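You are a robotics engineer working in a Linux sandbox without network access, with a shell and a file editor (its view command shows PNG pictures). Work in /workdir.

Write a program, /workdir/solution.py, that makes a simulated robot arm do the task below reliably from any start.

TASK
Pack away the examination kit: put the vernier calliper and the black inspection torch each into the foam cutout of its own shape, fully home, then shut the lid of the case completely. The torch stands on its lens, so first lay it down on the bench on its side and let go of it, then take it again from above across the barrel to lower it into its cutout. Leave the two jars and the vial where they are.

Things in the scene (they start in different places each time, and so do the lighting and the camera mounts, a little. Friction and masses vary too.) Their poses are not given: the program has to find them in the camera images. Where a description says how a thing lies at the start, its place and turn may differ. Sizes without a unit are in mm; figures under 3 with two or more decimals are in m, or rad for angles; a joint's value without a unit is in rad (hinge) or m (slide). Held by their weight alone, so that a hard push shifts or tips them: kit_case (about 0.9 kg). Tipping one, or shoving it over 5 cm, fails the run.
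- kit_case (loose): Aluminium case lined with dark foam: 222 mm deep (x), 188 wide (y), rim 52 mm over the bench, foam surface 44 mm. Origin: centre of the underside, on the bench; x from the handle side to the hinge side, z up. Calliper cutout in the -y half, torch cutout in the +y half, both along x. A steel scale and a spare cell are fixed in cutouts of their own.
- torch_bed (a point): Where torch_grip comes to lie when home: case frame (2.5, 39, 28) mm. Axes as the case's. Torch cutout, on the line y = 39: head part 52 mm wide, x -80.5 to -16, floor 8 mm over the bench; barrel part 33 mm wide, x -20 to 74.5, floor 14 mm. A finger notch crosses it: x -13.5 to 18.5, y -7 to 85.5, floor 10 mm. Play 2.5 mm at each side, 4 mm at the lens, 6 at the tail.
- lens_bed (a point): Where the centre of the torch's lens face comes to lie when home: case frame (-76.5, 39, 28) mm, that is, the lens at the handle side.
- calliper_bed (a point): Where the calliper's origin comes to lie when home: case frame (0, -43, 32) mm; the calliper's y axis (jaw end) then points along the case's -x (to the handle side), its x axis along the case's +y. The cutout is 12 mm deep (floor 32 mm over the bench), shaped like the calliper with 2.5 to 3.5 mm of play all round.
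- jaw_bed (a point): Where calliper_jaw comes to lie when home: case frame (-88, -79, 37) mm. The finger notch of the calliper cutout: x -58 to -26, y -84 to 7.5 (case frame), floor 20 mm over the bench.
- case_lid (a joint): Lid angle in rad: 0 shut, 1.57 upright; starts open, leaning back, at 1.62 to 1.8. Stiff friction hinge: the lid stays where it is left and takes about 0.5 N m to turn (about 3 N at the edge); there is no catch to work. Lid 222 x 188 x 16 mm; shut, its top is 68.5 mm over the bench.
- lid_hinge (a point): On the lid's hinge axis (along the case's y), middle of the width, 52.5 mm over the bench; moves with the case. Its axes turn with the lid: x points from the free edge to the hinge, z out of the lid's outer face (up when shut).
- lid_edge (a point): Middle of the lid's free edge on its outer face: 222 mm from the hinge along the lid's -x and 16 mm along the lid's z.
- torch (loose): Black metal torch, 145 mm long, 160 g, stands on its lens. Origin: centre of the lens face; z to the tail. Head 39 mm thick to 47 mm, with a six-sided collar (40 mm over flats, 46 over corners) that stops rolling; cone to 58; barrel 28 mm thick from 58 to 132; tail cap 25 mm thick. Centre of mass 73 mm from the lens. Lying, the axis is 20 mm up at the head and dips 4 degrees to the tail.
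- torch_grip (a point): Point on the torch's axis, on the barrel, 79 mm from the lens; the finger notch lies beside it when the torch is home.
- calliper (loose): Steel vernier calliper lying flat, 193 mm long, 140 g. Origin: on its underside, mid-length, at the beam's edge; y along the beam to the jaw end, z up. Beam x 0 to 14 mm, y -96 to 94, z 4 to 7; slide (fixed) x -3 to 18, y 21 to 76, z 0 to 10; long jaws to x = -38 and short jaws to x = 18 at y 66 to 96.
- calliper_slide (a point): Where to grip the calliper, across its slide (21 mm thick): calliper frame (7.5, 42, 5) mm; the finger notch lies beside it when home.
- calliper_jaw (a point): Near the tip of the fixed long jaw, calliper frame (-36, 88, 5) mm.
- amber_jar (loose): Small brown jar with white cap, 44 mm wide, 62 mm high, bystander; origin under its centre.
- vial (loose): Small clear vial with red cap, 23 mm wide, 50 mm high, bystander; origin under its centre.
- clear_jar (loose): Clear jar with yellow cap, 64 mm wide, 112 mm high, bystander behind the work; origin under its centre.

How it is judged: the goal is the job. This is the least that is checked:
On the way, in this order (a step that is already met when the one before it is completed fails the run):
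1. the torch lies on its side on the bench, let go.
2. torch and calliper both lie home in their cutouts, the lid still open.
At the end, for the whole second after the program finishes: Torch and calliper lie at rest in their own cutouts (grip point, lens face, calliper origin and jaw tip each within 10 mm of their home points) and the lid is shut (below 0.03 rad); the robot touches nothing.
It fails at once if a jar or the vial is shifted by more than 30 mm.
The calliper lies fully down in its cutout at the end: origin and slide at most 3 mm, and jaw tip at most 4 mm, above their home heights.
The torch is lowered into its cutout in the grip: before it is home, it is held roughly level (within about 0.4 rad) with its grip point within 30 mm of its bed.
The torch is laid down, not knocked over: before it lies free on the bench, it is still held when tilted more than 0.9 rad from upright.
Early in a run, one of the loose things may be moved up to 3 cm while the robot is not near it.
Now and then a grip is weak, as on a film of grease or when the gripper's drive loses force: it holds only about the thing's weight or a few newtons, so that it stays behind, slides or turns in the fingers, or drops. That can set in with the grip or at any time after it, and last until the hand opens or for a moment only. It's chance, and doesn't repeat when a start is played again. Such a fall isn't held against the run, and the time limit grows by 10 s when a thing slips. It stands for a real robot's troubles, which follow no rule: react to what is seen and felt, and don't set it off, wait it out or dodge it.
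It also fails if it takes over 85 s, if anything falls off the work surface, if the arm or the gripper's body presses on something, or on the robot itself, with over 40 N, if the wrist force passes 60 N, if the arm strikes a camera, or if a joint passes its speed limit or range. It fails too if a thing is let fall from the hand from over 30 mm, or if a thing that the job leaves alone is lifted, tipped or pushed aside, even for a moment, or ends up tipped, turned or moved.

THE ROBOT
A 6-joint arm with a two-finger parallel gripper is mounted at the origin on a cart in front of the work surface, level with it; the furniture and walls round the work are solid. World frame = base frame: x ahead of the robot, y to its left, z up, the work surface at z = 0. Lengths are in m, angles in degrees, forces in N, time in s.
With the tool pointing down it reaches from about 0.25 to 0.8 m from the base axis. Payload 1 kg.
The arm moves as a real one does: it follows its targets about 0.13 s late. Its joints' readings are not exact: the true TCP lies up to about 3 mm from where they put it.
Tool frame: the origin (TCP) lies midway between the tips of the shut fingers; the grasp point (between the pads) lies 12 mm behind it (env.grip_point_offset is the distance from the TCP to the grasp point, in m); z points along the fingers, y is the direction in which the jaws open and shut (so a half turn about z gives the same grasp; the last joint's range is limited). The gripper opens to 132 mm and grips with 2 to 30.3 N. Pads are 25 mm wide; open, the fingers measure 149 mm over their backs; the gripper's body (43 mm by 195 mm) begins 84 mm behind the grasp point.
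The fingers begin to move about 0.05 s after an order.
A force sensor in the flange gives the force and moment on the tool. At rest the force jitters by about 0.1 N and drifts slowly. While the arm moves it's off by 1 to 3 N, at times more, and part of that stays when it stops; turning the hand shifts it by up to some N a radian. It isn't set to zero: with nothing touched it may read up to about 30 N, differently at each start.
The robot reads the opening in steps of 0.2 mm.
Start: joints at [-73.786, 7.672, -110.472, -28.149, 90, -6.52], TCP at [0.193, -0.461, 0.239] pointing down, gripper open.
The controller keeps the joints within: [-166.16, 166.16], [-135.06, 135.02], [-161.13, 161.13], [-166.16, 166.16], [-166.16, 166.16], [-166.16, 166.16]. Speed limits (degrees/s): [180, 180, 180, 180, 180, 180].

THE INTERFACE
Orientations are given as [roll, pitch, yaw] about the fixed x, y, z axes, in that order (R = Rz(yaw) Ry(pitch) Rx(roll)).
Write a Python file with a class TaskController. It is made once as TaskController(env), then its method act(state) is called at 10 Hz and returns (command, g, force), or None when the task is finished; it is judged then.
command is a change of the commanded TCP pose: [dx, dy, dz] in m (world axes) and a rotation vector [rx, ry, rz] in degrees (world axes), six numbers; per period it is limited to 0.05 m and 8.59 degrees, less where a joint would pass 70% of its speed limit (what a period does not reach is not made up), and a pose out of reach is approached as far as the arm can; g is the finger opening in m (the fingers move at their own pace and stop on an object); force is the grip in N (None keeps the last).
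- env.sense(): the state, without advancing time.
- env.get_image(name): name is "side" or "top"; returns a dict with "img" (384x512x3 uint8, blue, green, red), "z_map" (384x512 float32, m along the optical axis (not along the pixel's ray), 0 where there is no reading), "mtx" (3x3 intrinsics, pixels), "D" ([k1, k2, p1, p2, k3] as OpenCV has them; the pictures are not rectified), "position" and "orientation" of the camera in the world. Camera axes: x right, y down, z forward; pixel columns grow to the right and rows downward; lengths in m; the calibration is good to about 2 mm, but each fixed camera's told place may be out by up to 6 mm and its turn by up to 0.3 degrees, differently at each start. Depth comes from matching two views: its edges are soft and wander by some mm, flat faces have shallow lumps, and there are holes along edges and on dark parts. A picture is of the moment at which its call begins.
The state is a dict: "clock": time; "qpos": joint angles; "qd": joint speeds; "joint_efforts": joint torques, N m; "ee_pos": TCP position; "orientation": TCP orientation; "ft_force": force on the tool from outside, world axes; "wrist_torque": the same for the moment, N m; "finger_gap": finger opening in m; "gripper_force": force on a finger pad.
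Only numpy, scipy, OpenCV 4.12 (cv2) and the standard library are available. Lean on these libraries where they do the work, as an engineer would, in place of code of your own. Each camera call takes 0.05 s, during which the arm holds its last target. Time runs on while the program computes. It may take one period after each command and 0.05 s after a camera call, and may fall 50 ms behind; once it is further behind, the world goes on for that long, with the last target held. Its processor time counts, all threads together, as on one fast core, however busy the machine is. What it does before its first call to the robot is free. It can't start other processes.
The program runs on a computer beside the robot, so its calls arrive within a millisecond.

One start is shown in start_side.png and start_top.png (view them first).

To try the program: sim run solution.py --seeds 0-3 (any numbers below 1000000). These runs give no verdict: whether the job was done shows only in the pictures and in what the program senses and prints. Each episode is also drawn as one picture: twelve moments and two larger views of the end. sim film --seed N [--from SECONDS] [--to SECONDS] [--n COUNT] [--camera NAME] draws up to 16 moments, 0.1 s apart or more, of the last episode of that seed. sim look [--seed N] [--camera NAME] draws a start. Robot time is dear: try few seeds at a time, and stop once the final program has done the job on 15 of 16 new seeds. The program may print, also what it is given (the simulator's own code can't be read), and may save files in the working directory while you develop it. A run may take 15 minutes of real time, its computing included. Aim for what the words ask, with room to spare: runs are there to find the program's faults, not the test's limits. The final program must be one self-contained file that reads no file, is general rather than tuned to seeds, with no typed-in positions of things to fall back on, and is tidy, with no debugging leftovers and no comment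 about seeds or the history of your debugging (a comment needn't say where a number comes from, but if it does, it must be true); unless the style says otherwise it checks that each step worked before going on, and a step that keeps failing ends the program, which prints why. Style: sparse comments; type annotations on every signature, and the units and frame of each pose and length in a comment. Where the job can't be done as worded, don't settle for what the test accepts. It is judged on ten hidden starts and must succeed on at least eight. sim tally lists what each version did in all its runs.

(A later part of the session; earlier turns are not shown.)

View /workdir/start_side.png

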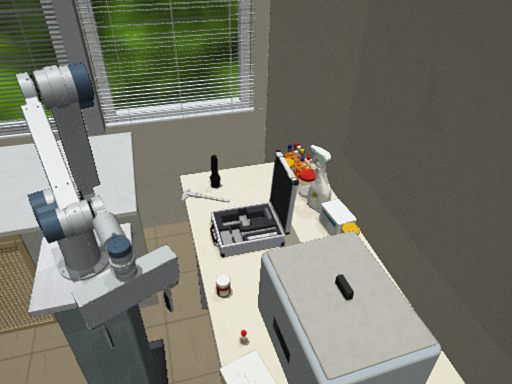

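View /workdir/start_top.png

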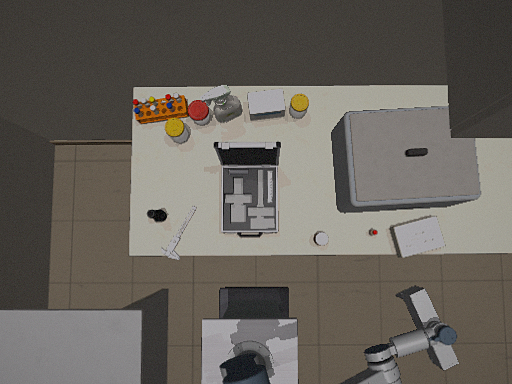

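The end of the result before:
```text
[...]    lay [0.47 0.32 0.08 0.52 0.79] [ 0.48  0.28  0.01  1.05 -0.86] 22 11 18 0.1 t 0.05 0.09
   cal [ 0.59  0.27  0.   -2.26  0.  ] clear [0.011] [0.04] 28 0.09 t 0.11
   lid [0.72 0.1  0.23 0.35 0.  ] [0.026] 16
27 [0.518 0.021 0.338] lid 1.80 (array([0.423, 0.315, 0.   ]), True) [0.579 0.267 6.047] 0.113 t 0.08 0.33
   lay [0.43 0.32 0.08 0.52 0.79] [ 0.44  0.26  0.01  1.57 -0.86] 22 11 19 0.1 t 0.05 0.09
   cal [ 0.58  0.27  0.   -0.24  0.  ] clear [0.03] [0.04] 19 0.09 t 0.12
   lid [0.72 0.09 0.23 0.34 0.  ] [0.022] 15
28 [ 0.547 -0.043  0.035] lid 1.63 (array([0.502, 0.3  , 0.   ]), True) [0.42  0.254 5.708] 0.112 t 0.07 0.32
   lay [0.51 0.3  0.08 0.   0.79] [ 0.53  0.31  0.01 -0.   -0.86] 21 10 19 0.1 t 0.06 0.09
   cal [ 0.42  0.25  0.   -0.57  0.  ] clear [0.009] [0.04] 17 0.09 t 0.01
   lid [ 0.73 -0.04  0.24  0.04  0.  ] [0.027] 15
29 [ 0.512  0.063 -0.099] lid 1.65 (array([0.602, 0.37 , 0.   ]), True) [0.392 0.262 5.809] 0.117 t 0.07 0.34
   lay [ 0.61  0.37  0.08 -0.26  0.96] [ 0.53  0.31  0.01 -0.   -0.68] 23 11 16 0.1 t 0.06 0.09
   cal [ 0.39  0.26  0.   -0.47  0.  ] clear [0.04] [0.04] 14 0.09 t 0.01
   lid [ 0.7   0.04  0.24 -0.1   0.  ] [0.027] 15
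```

View /workdir/pics/o12.png

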